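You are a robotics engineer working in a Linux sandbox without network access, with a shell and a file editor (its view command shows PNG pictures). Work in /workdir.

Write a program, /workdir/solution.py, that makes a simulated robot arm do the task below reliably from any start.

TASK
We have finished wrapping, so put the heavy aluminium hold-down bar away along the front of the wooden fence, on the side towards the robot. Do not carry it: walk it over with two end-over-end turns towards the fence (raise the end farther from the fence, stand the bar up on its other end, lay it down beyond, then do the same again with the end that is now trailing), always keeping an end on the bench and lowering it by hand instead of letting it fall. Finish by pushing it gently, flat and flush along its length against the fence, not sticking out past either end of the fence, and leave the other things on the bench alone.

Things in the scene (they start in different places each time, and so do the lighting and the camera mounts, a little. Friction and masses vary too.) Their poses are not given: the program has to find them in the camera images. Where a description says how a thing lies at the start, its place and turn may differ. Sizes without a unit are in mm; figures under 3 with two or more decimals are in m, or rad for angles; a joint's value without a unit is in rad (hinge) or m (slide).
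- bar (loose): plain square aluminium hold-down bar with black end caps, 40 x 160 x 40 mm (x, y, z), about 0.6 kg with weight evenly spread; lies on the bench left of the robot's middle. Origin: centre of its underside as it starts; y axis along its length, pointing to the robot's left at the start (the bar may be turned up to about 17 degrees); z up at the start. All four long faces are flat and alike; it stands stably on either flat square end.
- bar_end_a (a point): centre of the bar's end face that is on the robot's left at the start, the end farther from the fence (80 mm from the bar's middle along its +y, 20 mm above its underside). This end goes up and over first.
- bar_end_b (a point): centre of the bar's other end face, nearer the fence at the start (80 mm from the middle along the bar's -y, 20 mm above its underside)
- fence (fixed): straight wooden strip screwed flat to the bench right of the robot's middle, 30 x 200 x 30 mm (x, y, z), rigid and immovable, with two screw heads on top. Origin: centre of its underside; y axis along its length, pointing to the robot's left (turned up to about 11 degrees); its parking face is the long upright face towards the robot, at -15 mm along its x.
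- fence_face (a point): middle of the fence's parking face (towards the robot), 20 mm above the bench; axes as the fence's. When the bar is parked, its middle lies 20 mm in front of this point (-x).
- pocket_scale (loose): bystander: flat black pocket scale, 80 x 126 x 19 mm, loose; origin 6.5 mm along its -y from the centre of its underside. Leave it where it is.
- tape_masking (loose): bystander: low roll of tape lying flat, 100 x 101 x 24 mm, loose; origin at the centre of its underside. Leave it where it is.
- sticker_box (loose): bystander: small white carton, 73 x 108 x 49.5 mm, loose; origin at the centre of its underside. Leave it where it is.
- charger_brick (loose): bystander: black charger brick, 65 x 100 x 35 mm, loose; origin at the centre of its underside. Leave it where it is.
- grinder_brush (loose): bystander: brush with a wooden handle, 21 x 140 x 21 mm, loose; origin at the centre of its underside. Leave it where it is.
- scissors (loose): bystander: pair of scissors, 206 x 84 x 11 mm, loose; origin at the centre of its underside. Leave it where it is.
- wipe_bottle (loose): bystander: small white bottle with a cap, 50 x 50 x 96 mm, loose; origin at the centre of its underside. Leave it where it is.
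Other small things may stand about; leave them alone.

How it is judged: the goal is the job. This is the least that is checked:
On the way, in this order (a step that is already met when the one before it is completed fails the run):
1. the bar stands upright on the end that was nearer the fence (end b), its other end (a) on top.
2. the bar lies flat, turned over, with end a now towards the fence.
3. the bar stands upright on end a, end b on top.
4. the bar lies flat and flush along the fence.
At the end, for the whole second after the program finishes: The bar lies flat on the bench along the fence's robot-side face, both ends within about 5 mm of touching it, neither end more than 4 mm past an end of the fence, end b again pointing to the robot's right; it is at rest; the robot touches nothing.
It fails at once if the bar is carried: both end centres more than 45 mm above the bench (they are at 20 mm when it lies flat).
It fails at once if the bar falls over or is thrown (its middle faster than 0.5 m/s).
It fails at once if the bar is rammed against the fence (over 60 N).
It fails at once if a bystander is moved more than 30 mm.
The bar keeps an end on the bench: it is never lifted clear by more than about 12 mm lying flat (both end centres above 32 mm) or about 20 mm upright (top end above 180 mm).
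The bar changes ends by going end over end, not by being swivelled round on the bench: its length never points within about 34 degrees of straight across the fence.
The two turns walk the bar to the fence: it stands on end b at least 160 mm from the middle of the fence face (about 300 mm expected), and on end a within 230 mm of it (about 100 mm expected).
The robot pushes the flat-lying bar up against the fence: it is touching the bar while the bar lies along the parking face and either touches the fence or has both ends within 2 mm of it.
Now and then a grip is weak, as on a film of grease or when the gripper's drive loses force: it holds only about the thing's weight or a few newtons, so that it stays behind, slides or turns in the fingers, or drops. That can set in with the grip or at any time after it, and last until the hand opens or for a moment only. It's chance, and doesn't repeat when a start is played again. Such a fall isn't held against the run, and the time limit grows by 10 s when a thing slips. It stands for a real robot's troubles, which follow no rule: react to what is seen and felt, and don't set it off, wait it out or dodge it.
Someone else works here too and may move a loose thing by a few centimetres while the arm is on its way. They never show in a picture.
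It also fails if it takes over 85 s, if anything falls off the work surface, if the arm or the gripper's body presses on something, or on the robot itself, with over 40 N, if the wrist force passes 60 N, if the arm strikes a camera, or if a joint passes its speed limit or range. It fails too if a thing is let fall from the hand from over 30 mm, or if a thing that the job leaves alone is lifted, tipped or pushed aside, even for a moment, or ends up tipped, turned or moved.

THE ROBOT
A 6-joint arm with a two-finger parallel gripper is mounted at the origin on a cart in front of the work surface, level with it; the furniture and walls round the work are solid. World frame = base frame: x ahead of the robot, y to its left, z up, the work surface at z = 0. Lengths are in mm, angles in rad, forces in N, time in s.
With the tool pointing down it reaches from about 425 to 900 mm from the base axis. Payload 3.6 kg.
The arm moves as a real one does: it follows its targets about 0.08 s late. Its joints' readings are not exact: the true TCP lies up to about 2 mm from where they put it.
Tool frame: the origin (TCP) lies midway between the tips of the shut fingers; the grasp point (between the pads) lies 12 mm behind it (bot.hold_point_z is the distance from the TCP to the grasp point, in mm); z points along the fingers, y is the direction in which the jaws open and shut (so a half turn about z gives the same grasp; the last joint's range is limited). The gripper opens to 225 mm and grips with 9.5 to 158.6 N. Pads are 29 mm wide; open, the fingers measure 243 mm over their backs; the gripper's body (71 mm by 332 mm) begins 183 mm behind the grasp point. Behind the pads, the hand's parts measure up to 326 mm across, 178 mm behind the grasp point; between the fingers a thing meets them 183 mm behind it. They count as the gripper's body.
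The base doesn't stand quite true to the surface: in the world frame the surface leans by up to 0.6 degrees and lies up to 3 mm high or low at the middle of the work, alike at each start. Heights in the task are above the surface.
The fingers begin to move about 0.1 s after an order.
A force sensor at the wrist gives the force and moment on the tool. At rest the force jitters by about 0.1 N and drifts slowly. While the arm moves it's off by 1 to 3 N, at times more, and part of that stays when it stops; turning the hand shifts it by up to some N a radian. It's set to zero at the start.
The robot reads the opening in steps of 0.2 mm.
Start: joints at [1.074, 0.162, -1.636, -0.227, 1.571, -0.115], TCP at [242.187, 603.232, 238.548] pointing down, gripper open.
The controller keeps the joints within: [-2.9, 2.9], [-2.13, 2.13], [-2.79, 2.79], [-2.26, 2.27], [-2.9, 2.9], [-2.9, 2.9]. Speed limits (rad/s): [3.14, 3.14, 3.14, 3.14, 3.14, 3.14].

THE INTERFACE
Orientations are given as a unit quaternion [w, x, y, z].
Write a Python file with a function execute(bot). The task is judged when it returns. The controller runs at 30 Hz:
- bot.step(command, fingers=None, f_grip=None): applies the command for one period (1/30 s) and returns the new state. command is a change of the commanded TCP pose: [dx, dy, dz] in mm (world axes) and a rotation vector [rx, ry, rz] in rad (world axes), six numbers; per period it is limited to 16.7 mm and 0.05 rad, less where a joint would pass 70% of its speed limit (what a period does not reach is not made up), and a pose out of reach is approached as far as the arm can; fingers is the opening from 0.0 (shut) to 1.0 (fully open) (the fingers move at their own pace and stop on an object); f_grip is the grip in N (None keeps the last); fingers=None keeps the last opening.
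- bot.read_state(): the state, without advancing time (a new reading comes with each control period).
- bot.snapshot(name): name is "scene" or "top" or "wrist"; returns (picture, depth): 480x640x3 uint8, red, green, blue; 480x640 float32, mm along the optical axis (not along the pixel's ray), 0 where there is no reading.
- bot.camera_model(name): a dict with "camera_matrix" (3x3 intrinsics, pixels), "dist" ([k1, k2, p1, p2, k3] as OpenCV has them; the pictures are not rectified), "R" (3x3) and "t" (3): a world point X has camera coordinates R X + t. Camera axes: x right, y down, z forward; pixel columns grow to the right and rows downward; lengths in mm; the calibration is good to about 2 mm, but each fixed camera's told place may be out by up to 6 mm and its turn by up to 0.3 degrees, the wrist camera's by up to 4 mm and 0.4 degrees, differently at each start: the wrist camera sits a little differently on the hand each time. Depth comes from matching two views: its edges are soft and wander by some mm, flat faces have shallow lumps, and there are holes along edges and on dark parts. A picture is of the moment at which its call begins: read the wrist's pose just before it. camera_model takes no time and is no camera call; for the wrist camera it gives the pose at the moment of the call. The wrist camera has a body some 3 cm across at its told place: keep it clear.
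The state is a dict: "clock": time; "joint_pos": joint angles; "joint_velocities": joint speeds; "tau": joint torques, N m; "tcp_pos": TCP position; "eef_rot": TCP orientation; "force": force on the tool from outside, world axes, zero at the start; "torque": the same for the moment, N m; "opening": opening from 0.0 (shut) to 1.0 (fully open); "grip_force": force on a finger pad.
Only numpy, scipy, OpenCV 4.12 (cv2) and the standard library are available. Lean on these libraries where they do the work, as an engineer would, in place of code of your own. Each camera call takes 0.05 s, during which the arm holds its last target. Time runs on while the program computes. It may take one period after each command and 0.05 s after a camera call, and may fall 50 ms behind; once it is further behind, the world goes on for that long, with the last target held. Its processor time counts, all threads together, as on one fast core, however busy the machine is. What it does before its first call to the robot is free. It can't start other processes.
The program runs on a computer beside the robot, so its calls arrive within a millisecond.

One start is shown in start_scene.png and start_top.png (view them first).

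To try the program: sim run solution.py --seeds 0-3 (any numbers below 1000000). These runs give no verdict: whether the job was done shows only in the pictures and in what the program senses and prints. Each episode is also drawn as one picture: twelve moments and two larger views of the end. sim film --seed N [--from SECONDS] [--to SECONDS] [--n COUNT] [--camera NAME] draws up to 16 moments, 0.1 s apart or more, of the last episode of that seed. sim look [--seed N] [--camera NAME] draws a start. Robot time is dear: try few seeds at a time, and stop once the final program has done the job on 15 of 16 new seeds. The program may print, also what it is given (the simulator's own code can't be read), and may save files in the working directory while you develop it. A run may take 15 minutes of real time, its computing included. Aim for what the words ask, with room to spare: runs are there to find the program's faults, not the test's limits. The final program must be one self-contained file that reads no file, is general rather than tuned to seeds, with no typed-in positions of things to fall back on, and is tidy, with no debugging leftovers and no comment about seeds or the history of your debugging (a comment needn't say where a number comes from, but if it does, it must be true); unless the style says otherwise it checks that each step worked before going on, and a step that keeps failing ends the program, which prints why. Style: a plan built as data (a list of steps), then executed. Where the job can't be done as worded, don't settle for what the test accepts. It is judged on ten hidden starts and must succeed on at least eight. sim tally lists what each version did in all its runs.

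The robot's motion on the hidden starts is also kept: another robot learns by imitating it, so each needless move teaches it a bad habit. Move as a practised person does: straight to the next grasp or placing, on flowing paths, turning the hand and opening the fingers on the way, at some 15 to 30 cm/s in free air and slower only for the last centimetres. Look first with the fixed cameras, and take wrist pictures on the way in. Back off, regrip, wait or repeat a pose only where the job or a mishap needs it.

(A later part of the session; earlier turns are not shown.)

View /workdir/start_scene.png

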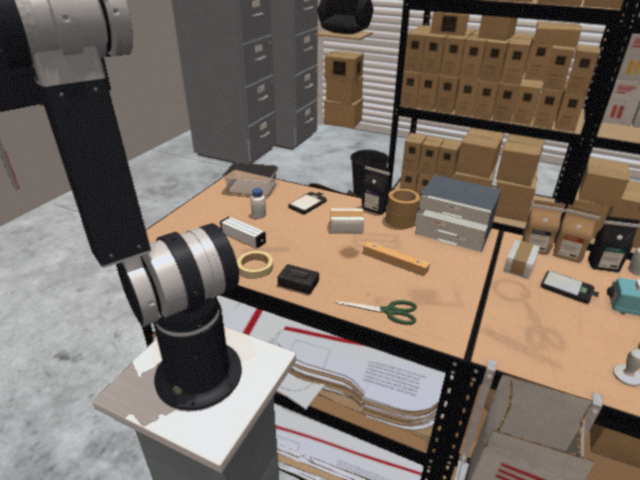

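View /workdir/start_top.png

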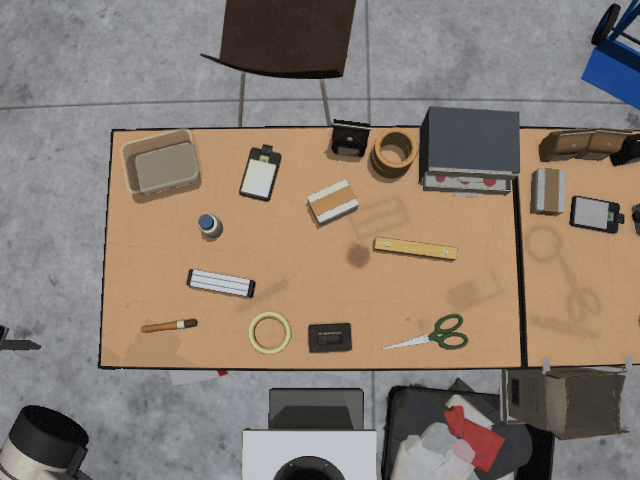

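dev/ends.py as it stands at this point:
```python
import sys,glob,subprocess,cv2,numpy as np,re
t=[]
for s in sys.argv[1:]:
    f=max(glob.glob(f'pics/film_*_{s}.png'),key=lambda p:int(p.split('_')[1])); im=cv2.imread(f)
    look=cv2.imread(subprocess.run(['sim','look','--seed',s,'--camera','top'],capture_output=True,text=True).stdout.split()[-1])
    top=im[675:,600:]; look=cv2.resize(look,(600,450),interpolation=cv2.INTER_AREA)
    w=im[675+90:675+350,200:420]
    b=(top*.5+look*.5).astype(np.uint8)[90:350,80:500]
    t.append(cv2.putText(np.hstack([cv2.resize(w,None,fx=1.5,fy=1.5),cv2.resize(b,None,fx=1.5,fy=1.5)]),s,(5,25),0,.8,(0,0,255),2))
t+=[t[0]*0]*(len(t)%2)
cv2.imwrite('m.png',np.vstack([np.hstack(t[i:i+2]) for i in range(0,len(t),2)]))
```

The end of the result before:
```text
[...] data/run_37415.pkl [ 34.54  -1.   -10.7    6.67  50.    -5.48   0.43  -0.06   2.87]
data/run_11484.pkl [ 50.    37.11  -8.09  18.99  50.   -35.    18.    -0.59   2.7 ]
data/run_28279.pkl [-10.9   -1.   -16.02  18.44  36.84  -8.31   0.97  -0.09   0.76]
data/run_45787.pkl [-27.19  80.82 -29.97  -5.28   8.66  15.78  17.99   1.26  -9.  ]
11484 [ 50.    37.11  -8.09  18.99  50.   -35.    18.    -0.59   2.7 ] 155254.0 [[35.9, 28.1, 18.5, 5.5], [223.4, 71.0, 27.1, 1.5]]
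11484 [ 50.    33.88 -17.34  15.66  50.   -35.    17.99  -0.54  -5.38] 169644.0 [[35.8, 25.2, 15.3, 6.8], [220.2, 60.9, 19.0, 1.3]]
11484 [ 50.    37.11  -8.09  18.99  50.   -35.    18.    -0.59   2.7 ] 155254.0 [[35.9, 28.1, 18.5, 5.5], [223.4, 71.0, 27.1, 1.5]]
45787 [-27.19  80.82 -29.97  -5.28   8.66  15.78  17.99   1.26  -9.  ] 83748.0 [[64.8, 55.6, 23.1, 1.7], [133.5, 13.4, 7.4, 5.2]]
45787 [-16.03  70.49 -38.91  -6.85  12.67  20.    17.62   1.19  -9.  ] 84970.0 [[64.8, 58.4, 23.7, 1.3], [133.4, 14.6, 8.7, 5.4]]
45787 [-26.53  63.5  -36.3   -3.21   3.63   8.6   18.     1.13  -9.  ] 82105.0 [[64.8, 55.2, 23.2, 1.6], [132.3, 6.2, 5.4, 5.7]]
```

```bash
cd /workdir; cat > dev/ends.py <<'E'
import sys,glob,subprocess,cv2,numpy as np
t=[]
for s in sys.argv[1:]:
    f=max([p for p in glob.glob(f'pics/film_*_{s}.png') if cv2.imread(p).shape[0]>1000],key=lambda p:int(p.split('_')[1])); im=cv2.imread(f)
    o=subprocess.run(['sim','film','--seed',s,'--n','2','--camera','top'],capture_output=True,text=True).stdout
    p=cv2.imread([w for w in o.split() if w.endswith('.png')][0]); a,b=p[:,:600].astype(int),p[:,600:].astype(int)
    d=np.clip(np.abs(a-b)*2+b*.3,0,255).astype(np.uint8)[85:345,80:500]
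    w=im[675+90:675+350,200:420]
    t.append(cv2.putText(np.hstack([cv2.resize(w,None,fx=1.5,fy=1.5),cv2.resize(d,None,fx=1.5,fy=1.5)]),s,(5,25),0,.8,(0,0,255),2))
t+=[t[0]*0]*(len(t)%2)
cv2.imwrite('m.png',np.vstack([np.hstack(t[i:i+2]) for i in range(0,len(t),2)]))
E
sim run solution.py --seeds 200-207 | grep -v drawn; python3 dev/ends.py $(seq 200 207)
```

View /workdir/m.png

```text
seed 200: ran (31.09 s, 1.04 s of it while the program computed)
  peaks (forces smoothed over 0.04 s; joint_speed as a share of its limit): {'wrist_N': 16.97, 'joint_speed': 0.5}
  printed:
    stand the bar on end a: the bar slipped out of the fingers
    The bar is parked along the fence.
seed 201: ran (25.59 s, 1.27 s of it while the program computed)
  peaks (forces smoothed over 0.04 s; joint_speed as a share of its limit): {'wrist_N': 20.16, 'joint_speed': 0.48}
  printed:
    The bar is parked along the fence.
seed 202: ran (25.19 s, 0.78 s of it while the program computed)
  peaks (forces smoothed over 0.04 s; joint_speed as a share of its limit): {'wrist_N': 17.24, 'joint_speed': 0.53}
  printed:
    The bar is parked along the fence.
seed 203: ran (25.97 s, 1.23 s of it while the program computed)
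  peaks (forces smoothed over 0.04 s; joint_speed as a share of its limit): {'wrist_N': 21.81, 'joint_speed': 0.5}; upsets: ['bar was moved 23 mm at 2.9 s']
  printed:
    The bar is parked along the fence.
seed 204: ran (35.8 s, 1.22 s of it while the program computed)
  peaks (forces smoothed over 0.04 s; joint_speed as a share of its limit): {'wrist_N': 20.8, 'joint_speed': 0.51}
  printed:
    stand the bar on end b: the bar slipped out of the fingers
    stand the bar on end b: the bar slipped out of the fingers
    The bar is parked along the fence.
seed 205: ran (25.62 s, 0.9 s of it while the program computed)
  peaks (forces smoothed over 0.04 s; joint_speed as a share of its limit): {'wrist_N': 19.03, 'joint_speed': 0.49}; upsets: ['bar was moved 21 mm at 2.8 s']
  printed:
    The bar is parked along the fence.
seed 206: ran (25.58 s, 0.93 s of it while the program computed)
  peaks (forces smoothed over 0.04 s; joint_speed as a share of its limit): {'wrist_N': 16.7, 'joint_speed': 0.51}; upsets: ['bar was moved 22 mm at 2.9 s']
  printed:
    The bar is parked along the fence.
seed 207: ran (24.91 s, 1.02 s of it while the program computed)
  peaks (forces smoothed over 0.04 s; joint_speed as a share of its limit): {'wrist_N': 26.17, 'joint_speed': 0.5}; upsets: ['bar was moved 16 mm at 1.8 s']
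  printed:
    The bar is parked along the fence.
8 run
```

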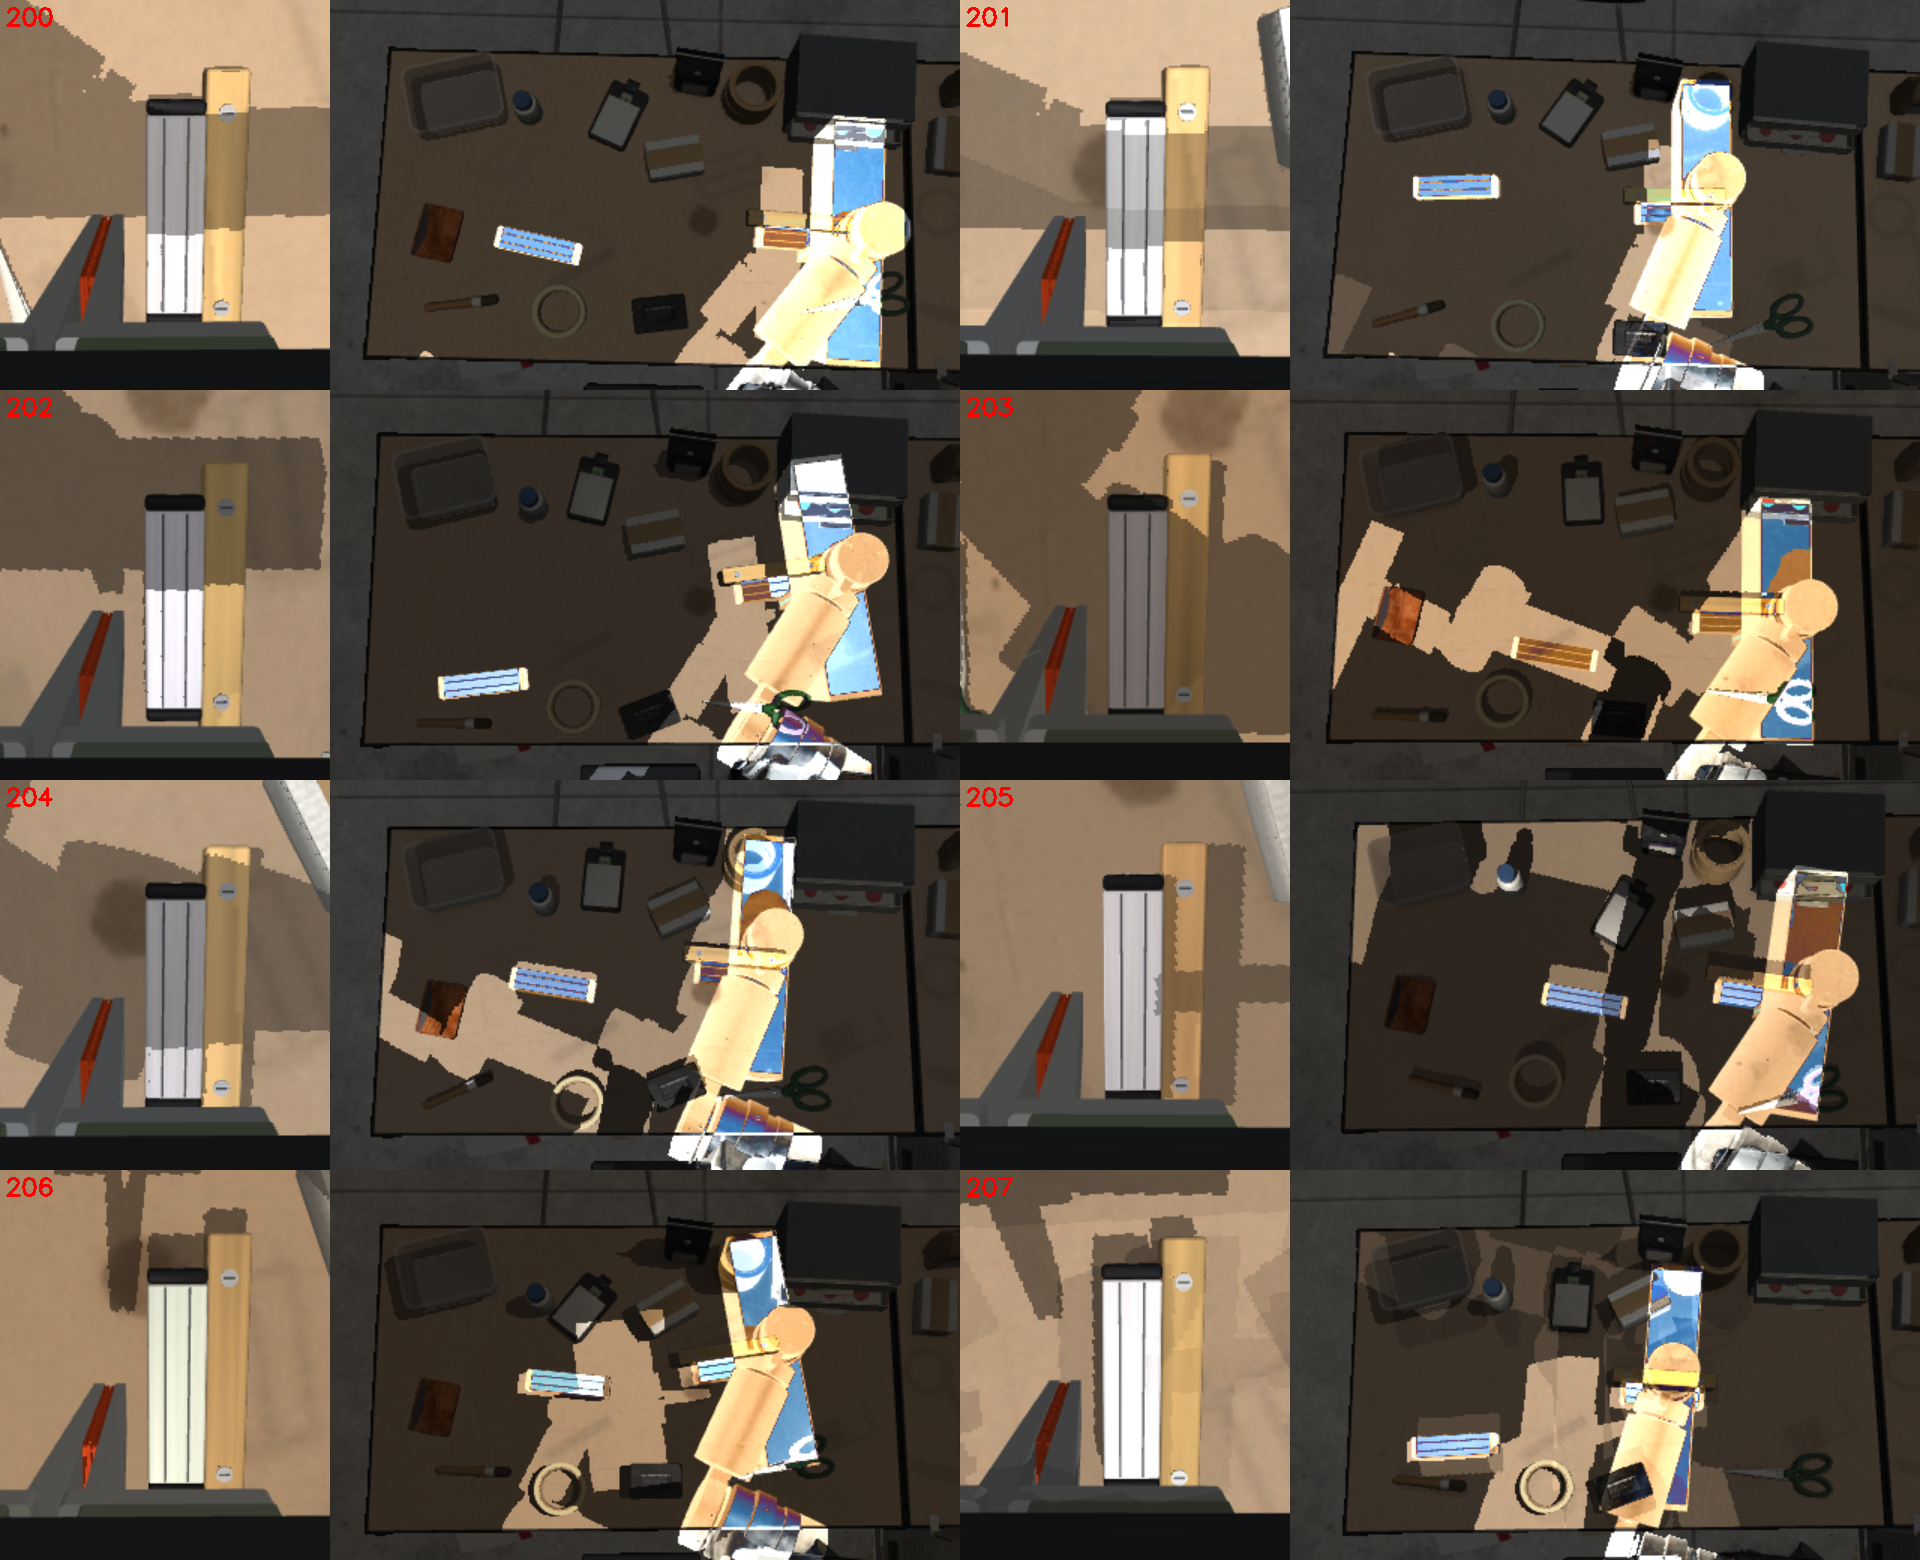

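```bash
cd /workdir; cp $(sim film --seed 204 --from 3.4 --to 11.5 --n 16 --camera wrist | grep -o '/workdir.*png') m2.png; sim run solution.py --seeds 208-215 | grep -v drawn; python3 dev/ends.py $(seq 208 215)
```

View /workdir/m.png

View /workdir/m2.png

```text
seed 208: ran (30.04 s, 0.49 s of it while the program computed)
  peaks (forces smoothed over 0.04 s; joint_speed as a share of its limit): {'wrist_N': 15.17, 'joint_speed': 0.49}
  printed:
    stand the bar on end a: the bar slipped out of the fingers
    The bar is parked along the fence.
seed 209: ran (25.1 s, 0.88 s of it while the program computed)
  peaks (forces smoothed over 0.04 s; joint_speed as a share of its limit): {'wrist_N': 16.91, 'joint_speed': 0.56}
  printed:
    The bar is parked along the fence.
seed 210: ran (25.48 s, 0.57 s of it while the program computed)
  peaks (forces smoothed over 0.04 s; joint_speed as a share of its limit): {'wrist_N': 15.41, 'joint_speed': 0.47}; upsets: ['bar was moved 23 mm at 2.3 s']
  printed:
    The bar is parked along the fence.
seed 211: ran (25.38 s, 0.7 s of it while the program computed)
  peaks (forces smoothed over 0.04 s; joint_speed as a share of its limit): {'wrist_N': 15.51, 'joint_speed': 0.54}; upsets: ['bar was moved 22 mm at 2.4 s']
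  printed:
    The bar is parked along the fence.
seed 212: ran (25.64 s, 0.46 s of it while the program computed)
  peaks (forces smoothed over 0.04 s; joint_speed as a share of its limit): {'wrist_N': 19.89, 'joint_speed': 0.55}
  printed:
    The bar is parked along the fence.
seed 213: ran (30.31 s, 0.62 s of it while the program computed)
  peaks (forces smoothed over 0.04 s; joint_speed as a share of its limit): {'wrist_N': 18.52, 'joint_speed': 0.48}
  printed:
    stand the bar on end a: the bar slipped out of the fingers
    The bar is parked along the fence.
seed 214: ran (25.14 s, 1.06 s of it while the program computed)
  peaks (forces smoothed over 0.04 s; joint_speed as a share of its limit): {'wrist_N': 21.08, 'joint_speed': 0.47}; upsets: ['bar was moved 24 mm at 2.0 s']
  printed:
    The bar is parked along the fence.
seed 215: ran (25.29 s, 0.74 s of it while the program computed)
  peaks (forces smoothed over 0.04 s; joint_speed as a share of its limit): {'wrist_N': 12.47, 'joint_speed': 0.46}; upsets: ['bar was moved 25 mm at 2.1 s']
  printed:
    The bar is parked along the fence.
8 run
```

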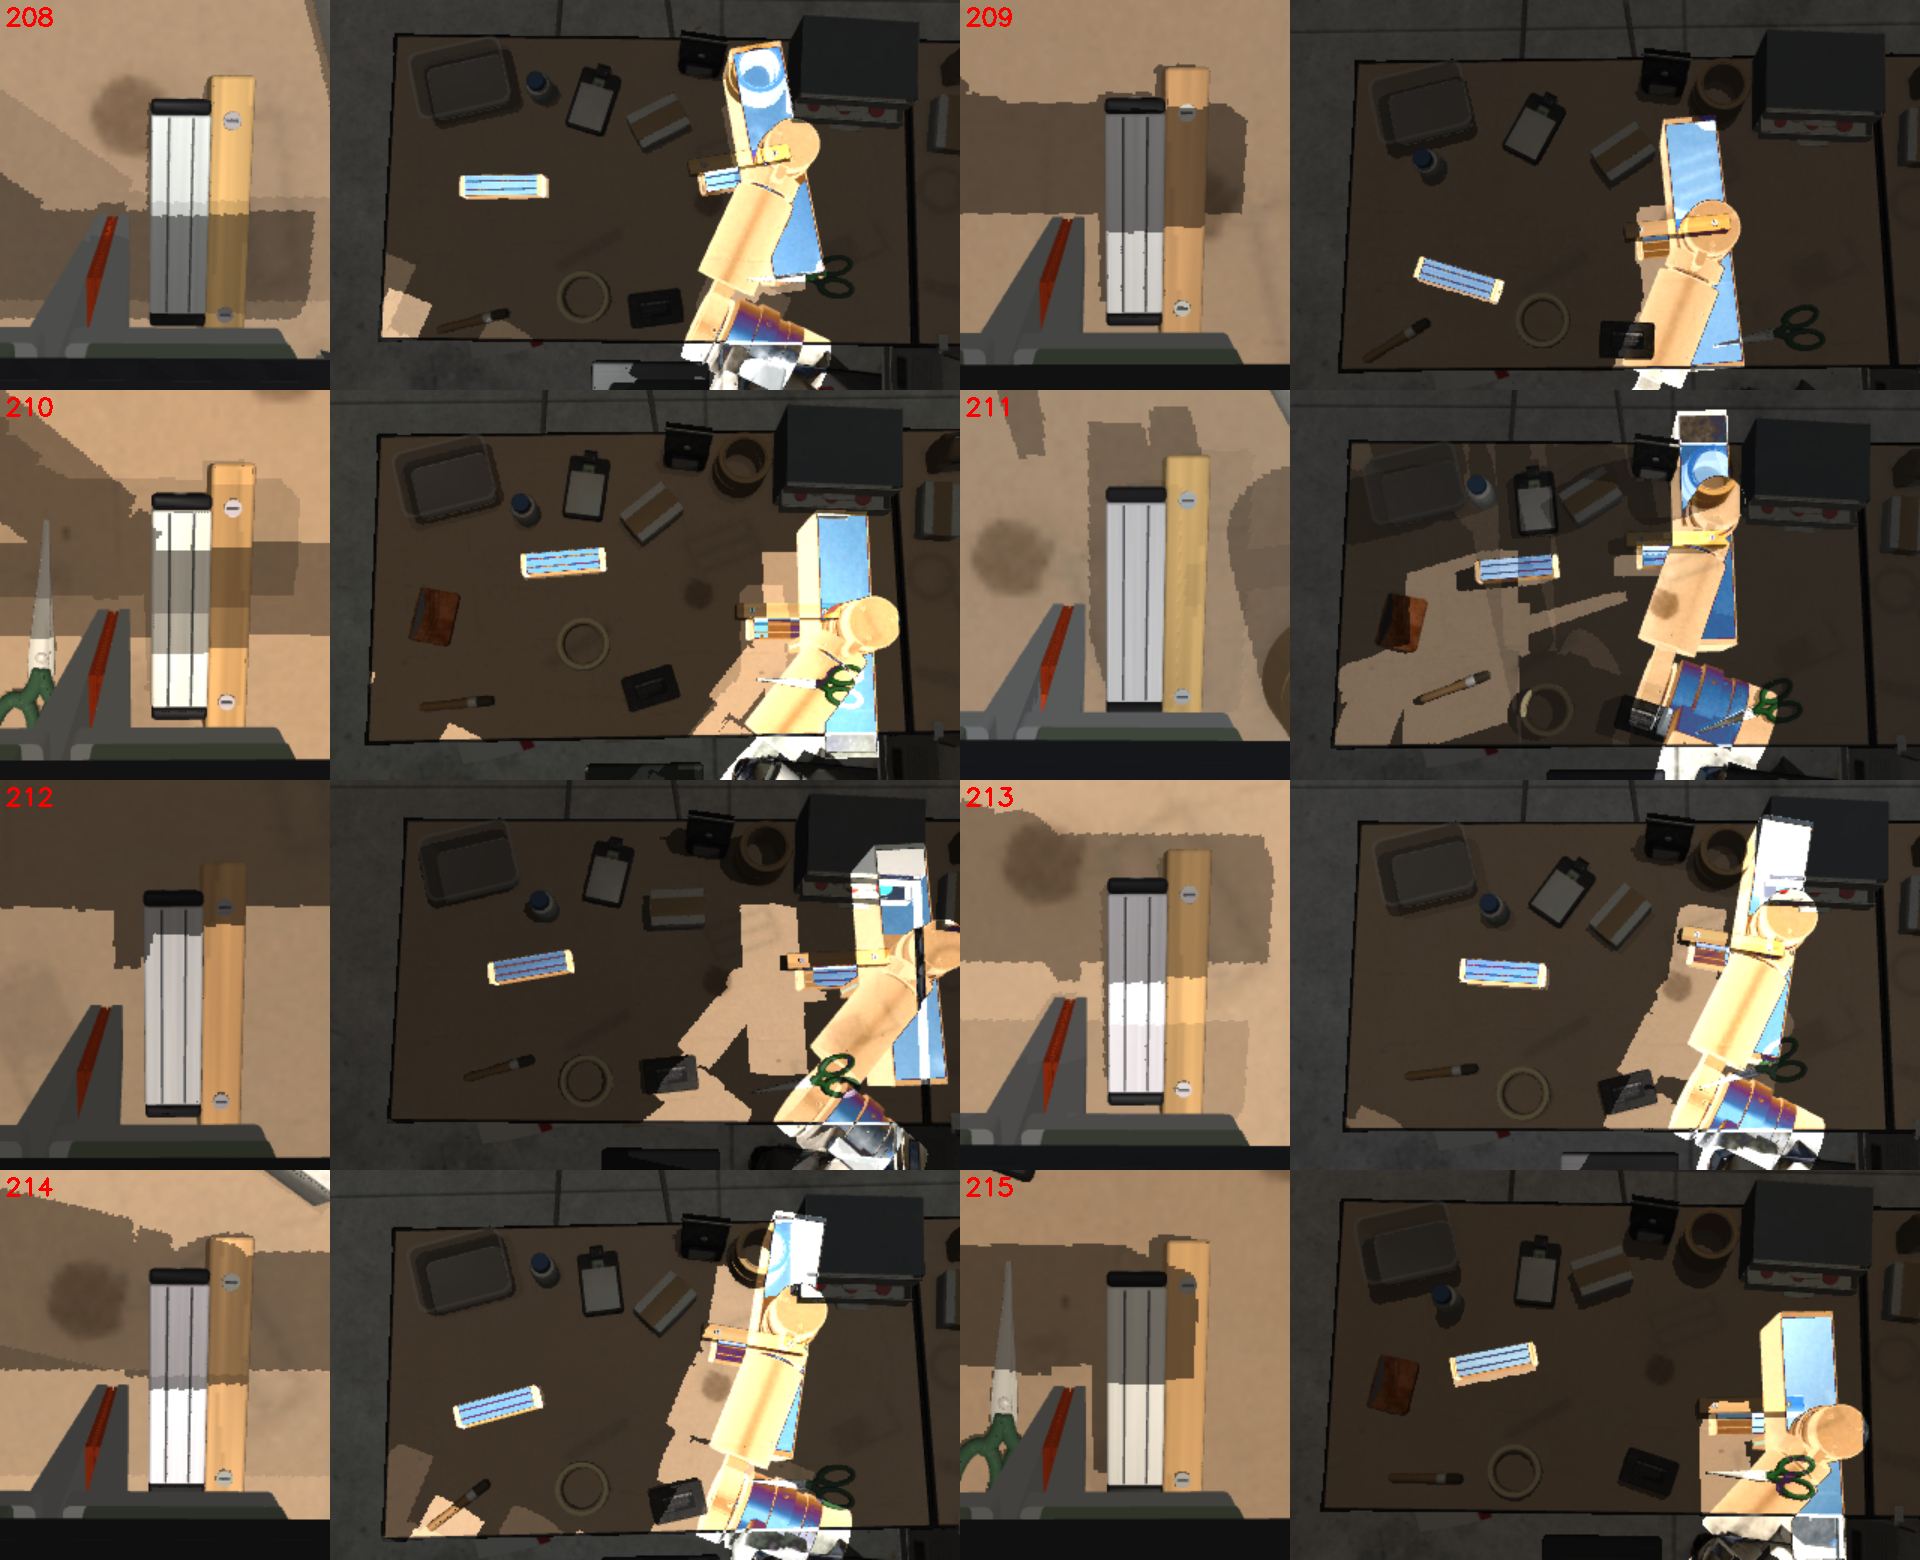

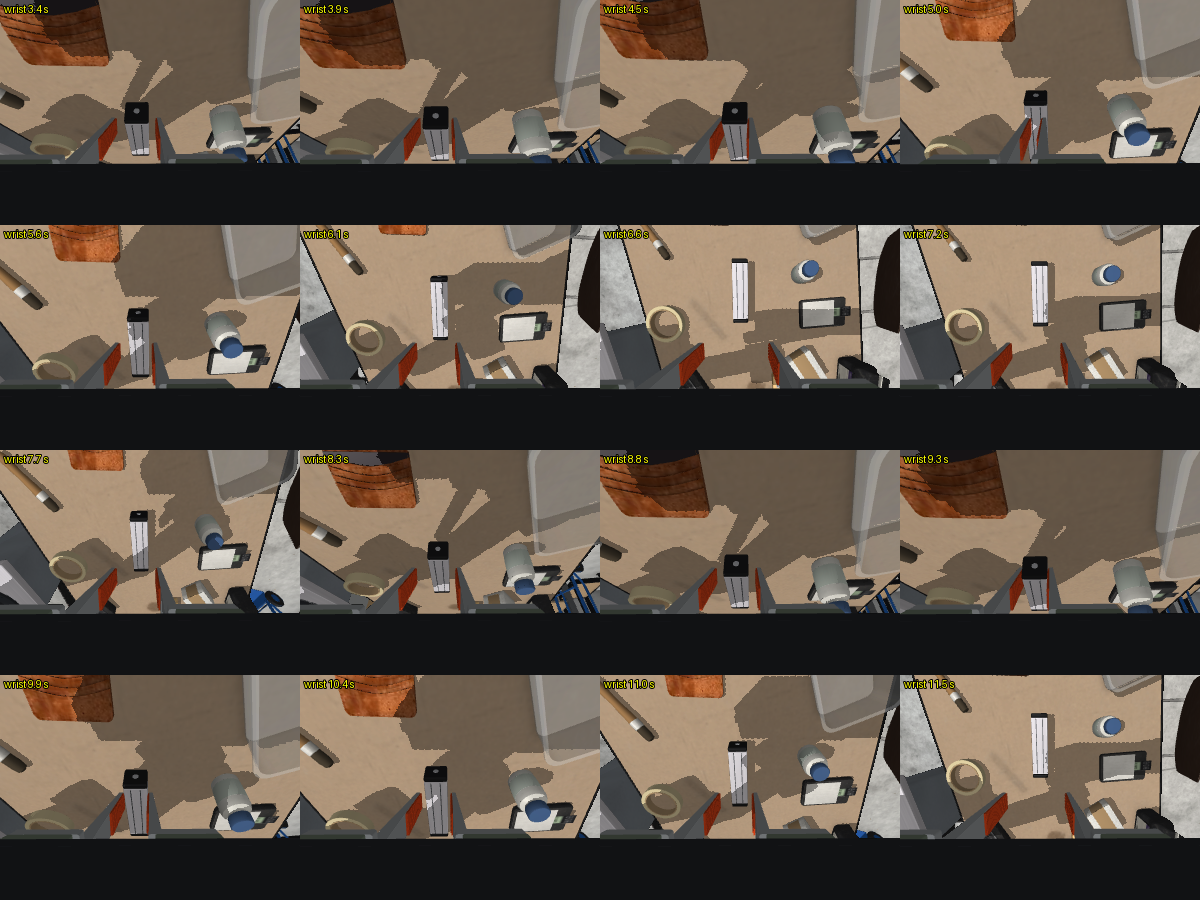

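```bash
cd /workdir; i=0; for s in 200 208 213; do cp $(sim film --seed $s --from 13.0 --to 15.8 --n 12 --camera wrist | grep -o '/workdir.*png') t$i.png; i=$((i+1)); done; python3 -c "
import cv2,numpy as np
o=[]
for i in range(3):
    im=cv2.imread(f't{i}.png'); f=[im[r*225:r*225+170,c*300:c*300+220] for r in range(3) for c in range(4)]
    o+=[np.hstack(f[:6]),np.hstack(f[6:])]
cv2.imwrite('m.png',cv2.resize(np.vstack(o),None,fx=1.4,fy=1.4))"; rm t?.png; sim tally solution.py; sim tally | tail -30; grep -n -i -E "seed|debug|open\(|print" solution.py
```

View /workdir/m.png

```text
versions 1-2: 18 runs
version 3, dev/try.py: 1 runs, on seeds 3; peak wrist force 10 N, highest fall 0 mm, largest shift of a thing to be left alone 0 mm
version 4, dev/try.py: 4 runs, on seeds 4,7,9,15; peak wrist force 32 N, highest fall 0 mm, largest shift of a thing to be left alone 6 mm
version 5, dev/try.py: 3 runs, on seeds 4,7,15; peak wrist force 26 N, highest fall 0 mm, largest shift of a thing to be left alone 4 mm
version 6, dev/try.py: 6 runs, on seeds 0-2,5-6,8; peak wrist force 22 N, highest fall 0 mm, largest shift of a thing to be left alone 0 mm
version 7, dev/try.py: 3 runs, on seeds 0-1,6; peak wrist force 24 N, highest fall 0 mm, largest shift of a thing to be left alone 0 mm
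version 8, dev/try.py: 3 runs, on seeds 1,3,6; peak wrist force 17 N, highest fall 0 mm, largest shift of a thing to be left alone 0 mm
version 9, dev/try.py: 3 runs, on seeds 2,7-8; peak wrist force 28 N, highest fall 29 mm, largest shift of a thing to be left alone 9 mm
version 10, dev/try.py: 1 runs, on seeds 7; peak wrist force 20 N, highest fall 30 mm, largest shift of a thing to be left alone 0 mm
version 11, dev/try.py: 2 runs, on seeds 15,22; peak wrist force 19 N, highest fall 0 mm, largest shift of a thing to be left alone 4 mm
version 12, solution.py: 8 runs, on seeds 100-107; peak wrist force 76 N, highest fall 0 mm, largest shift of a thing to be left alone 9 mm
version 13, dev/try.py: 1 runs, on seeds 101; peak wrist force 26 N, highest fall 0 mm, largest shift of a thing to be left alone 2 mm
version 14, solution.py as it stands: 16 runs, on seeds 200-215; peak wrist force 26 N, highest fall 0 mm, largest shift of a thing to be left alone 0 mm
versions 1-2: 18 runs
version 3, dev/try.py: 1 runs, on seeds 3; peak wrist force 10 N, highest fall 0 mm, largest shift of a thing to be left alone 0 mm
version 4, dev/try.py: 4 runs, on seeds 4,7,9,15; peak wrist force 32 N, highest fall 0 mm, largest shift of a thing to be left alone 6 mm
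version 5, dev/try.py: 3 runs, on seeds 4,7,15; peak wrist force 26 N, highest fall 0 mm, largest shift of a thing to be left alone 4 mm
version 6, dev/try.py: 6 runs, on seeds 0-2,5-6,8; peak wrist force 22 N, highest fall 0 mm, largest shift of a thing to be left alone 0 mm
version 7, dev/try.py: 3 runs, on seeds 0-1,6; peak wrist force 24 N, highest fall 0 mm, largest shift of a thing to be left alone 0 mm
version 8, dev/try.py: 3 runs, on seeds 1,3,6; peak wrist force 17 N, highest fall 0 mm, largest shift of a thing to be left alone 0 mm
version 9, dev/try.py: 3 runs, on seeds 2,7-8; peak wrist force 28 N, highest fall 29 mm, largest shift of a thing to be left alone 9 mm
version 10, dev/try.py: 1 runs, on seeds 7; peak wrist force 20 N, highest fall 30 mm, largest shift of a thing to be left alone 0 mm
version 11, dev/try.py: 2 runs, on seeds 15,22; peak wrist force 19 N, highest fall 0 mm, largest shift of a thing to be left alone 4 mm
version 12, solution.py: 8 runs, on seeds 100-107; peak wrist force 76 N, highest fall 0 mm, largest shift of a thing to be left alone 9 mm
version 13, dev/try.py: 1 runs, on seeds 101; peak wrist force 26 N, highest fall 0 mm, largest shift of a thing to be left alone 2 mm
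version 14, solution.py as it stands: 16 runs, on seeds 200-215; peak wrist force 26 N, highest fall 0 mm, largest shift of a thing to be left alone 0 mm
935:            print(f"{step.name}: {mishap}")
948:        print("The bar is parked along the fence.")
950:        print(f"Stopped: {reason}.")
```

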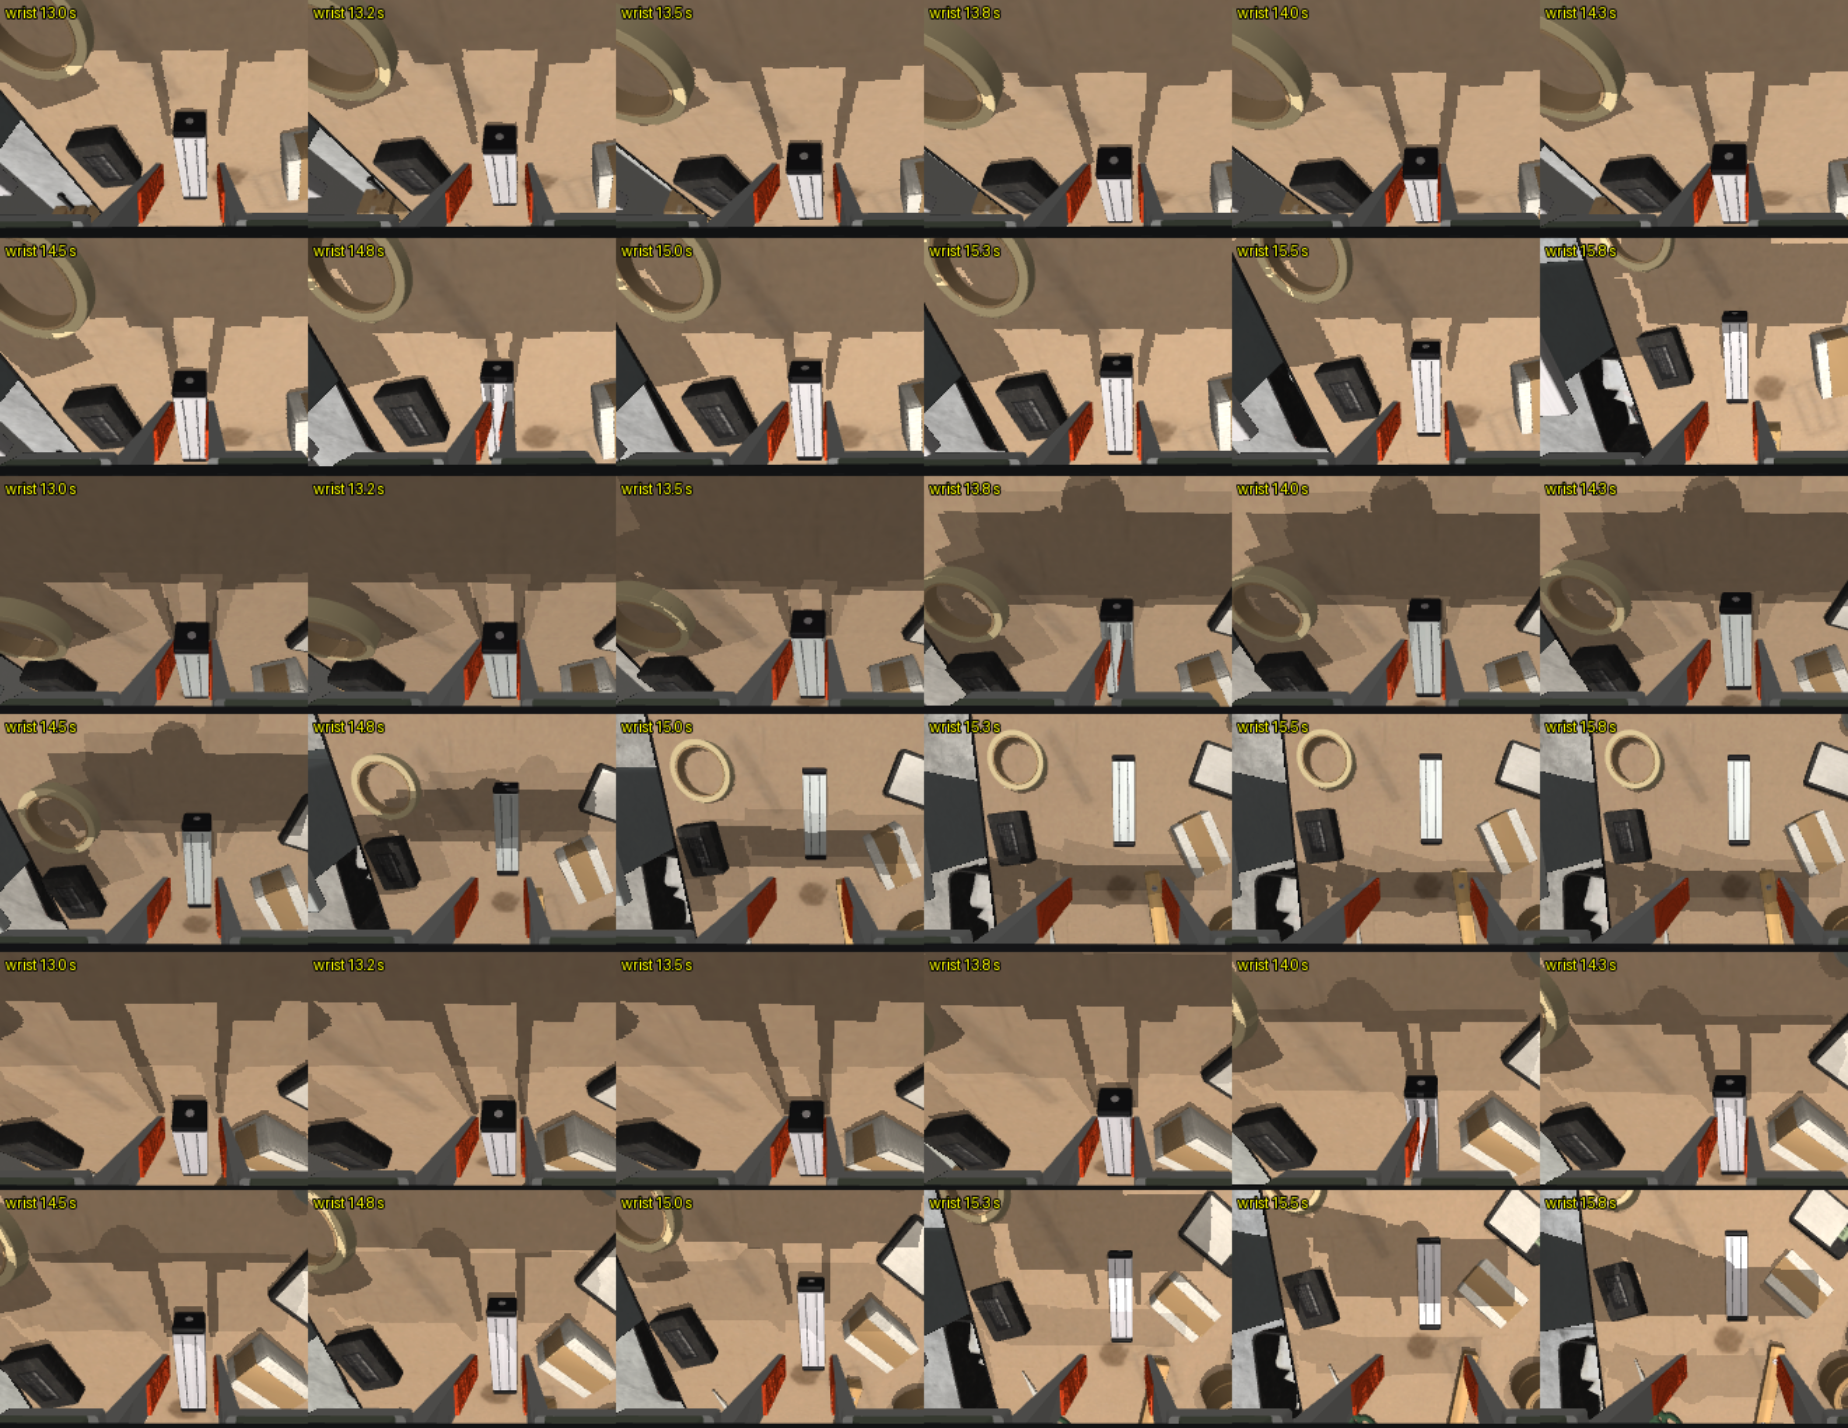

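```bash
cd /workdir && sim tally | tail -40; python3 -m py_compile solution.py && wc -l solution.py
```

```text
versions 1-2: 18 runs
version 3, dev/try.py: 1 runs, on seeds 3; peak wrist force 10 N, highest fall 0 mm, largest shift of a thing to be left alone 0 mm
version 4, dev/try.py: 4 runs, on seeds 4,7,9,15; peak wrist force 32 N, highest fall 0 mm, largest shift of a thing to be left alone 6 mm
version 5, dev/try.py: 3 runs, on seeds 4,7,15; peak wrist force 26 N, highest fall 0 mm, largest shift of a thing to be left alone 4 mm
version 6, dev/try.py: 6 runs, on seeds 0-2,5-6,8; peak wrist force 22 N, highest fall 0 mm, largest shift of a thing to be left alone 0 mm
version 7, dev/try.py: 3 runs, on seeds 0-1,6; peak wrist force 24 N, highest fall 0 mm, largest shift of a thing to be left alone 0 mm
version 8, dev/try.py: 3 runs, on seeds 1,3,6; peak wrist force 17 N, highest fall 0 mm, largest shift of a thing to be left alone 0 mm
version 9, dev/try.py: 3 runs, on seeds 2,7-8; peak wrist force 28 N, highest fall 29 mm, largest shift of a thing to be left alone 9 mm
version 10, dev/try.py: 1 runs, on seeds 7; peak wrist force 20 N, highest fall 30 mm, largest shift of a thing to be left alone 0 mm
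version 11, dev/try.py: 2 runs, on seeds 15,22; peak wrist force 19 N, highest fall 0 mm, largest shift of a thing to be left alone 4 mm
version 12, solution.py: 8 runs, on seeds 100-107; peak wrist force 76 N, highest fall 0 mm, largest shift of a thing to be left alone 9 mm
version 13, dev/try.py: 1 runs, on seeds 101; peak wrist force 26 N, highest fall 0 mm, largest shift of a thing to be left alone 2 mm
version 14, solution.py as it stands: 16 runs, on seeds 200-215; peak wrist force 26 N, highest fall 0 mm, largest shift of a thing to be left alone 0 mm
950 solution.py
```

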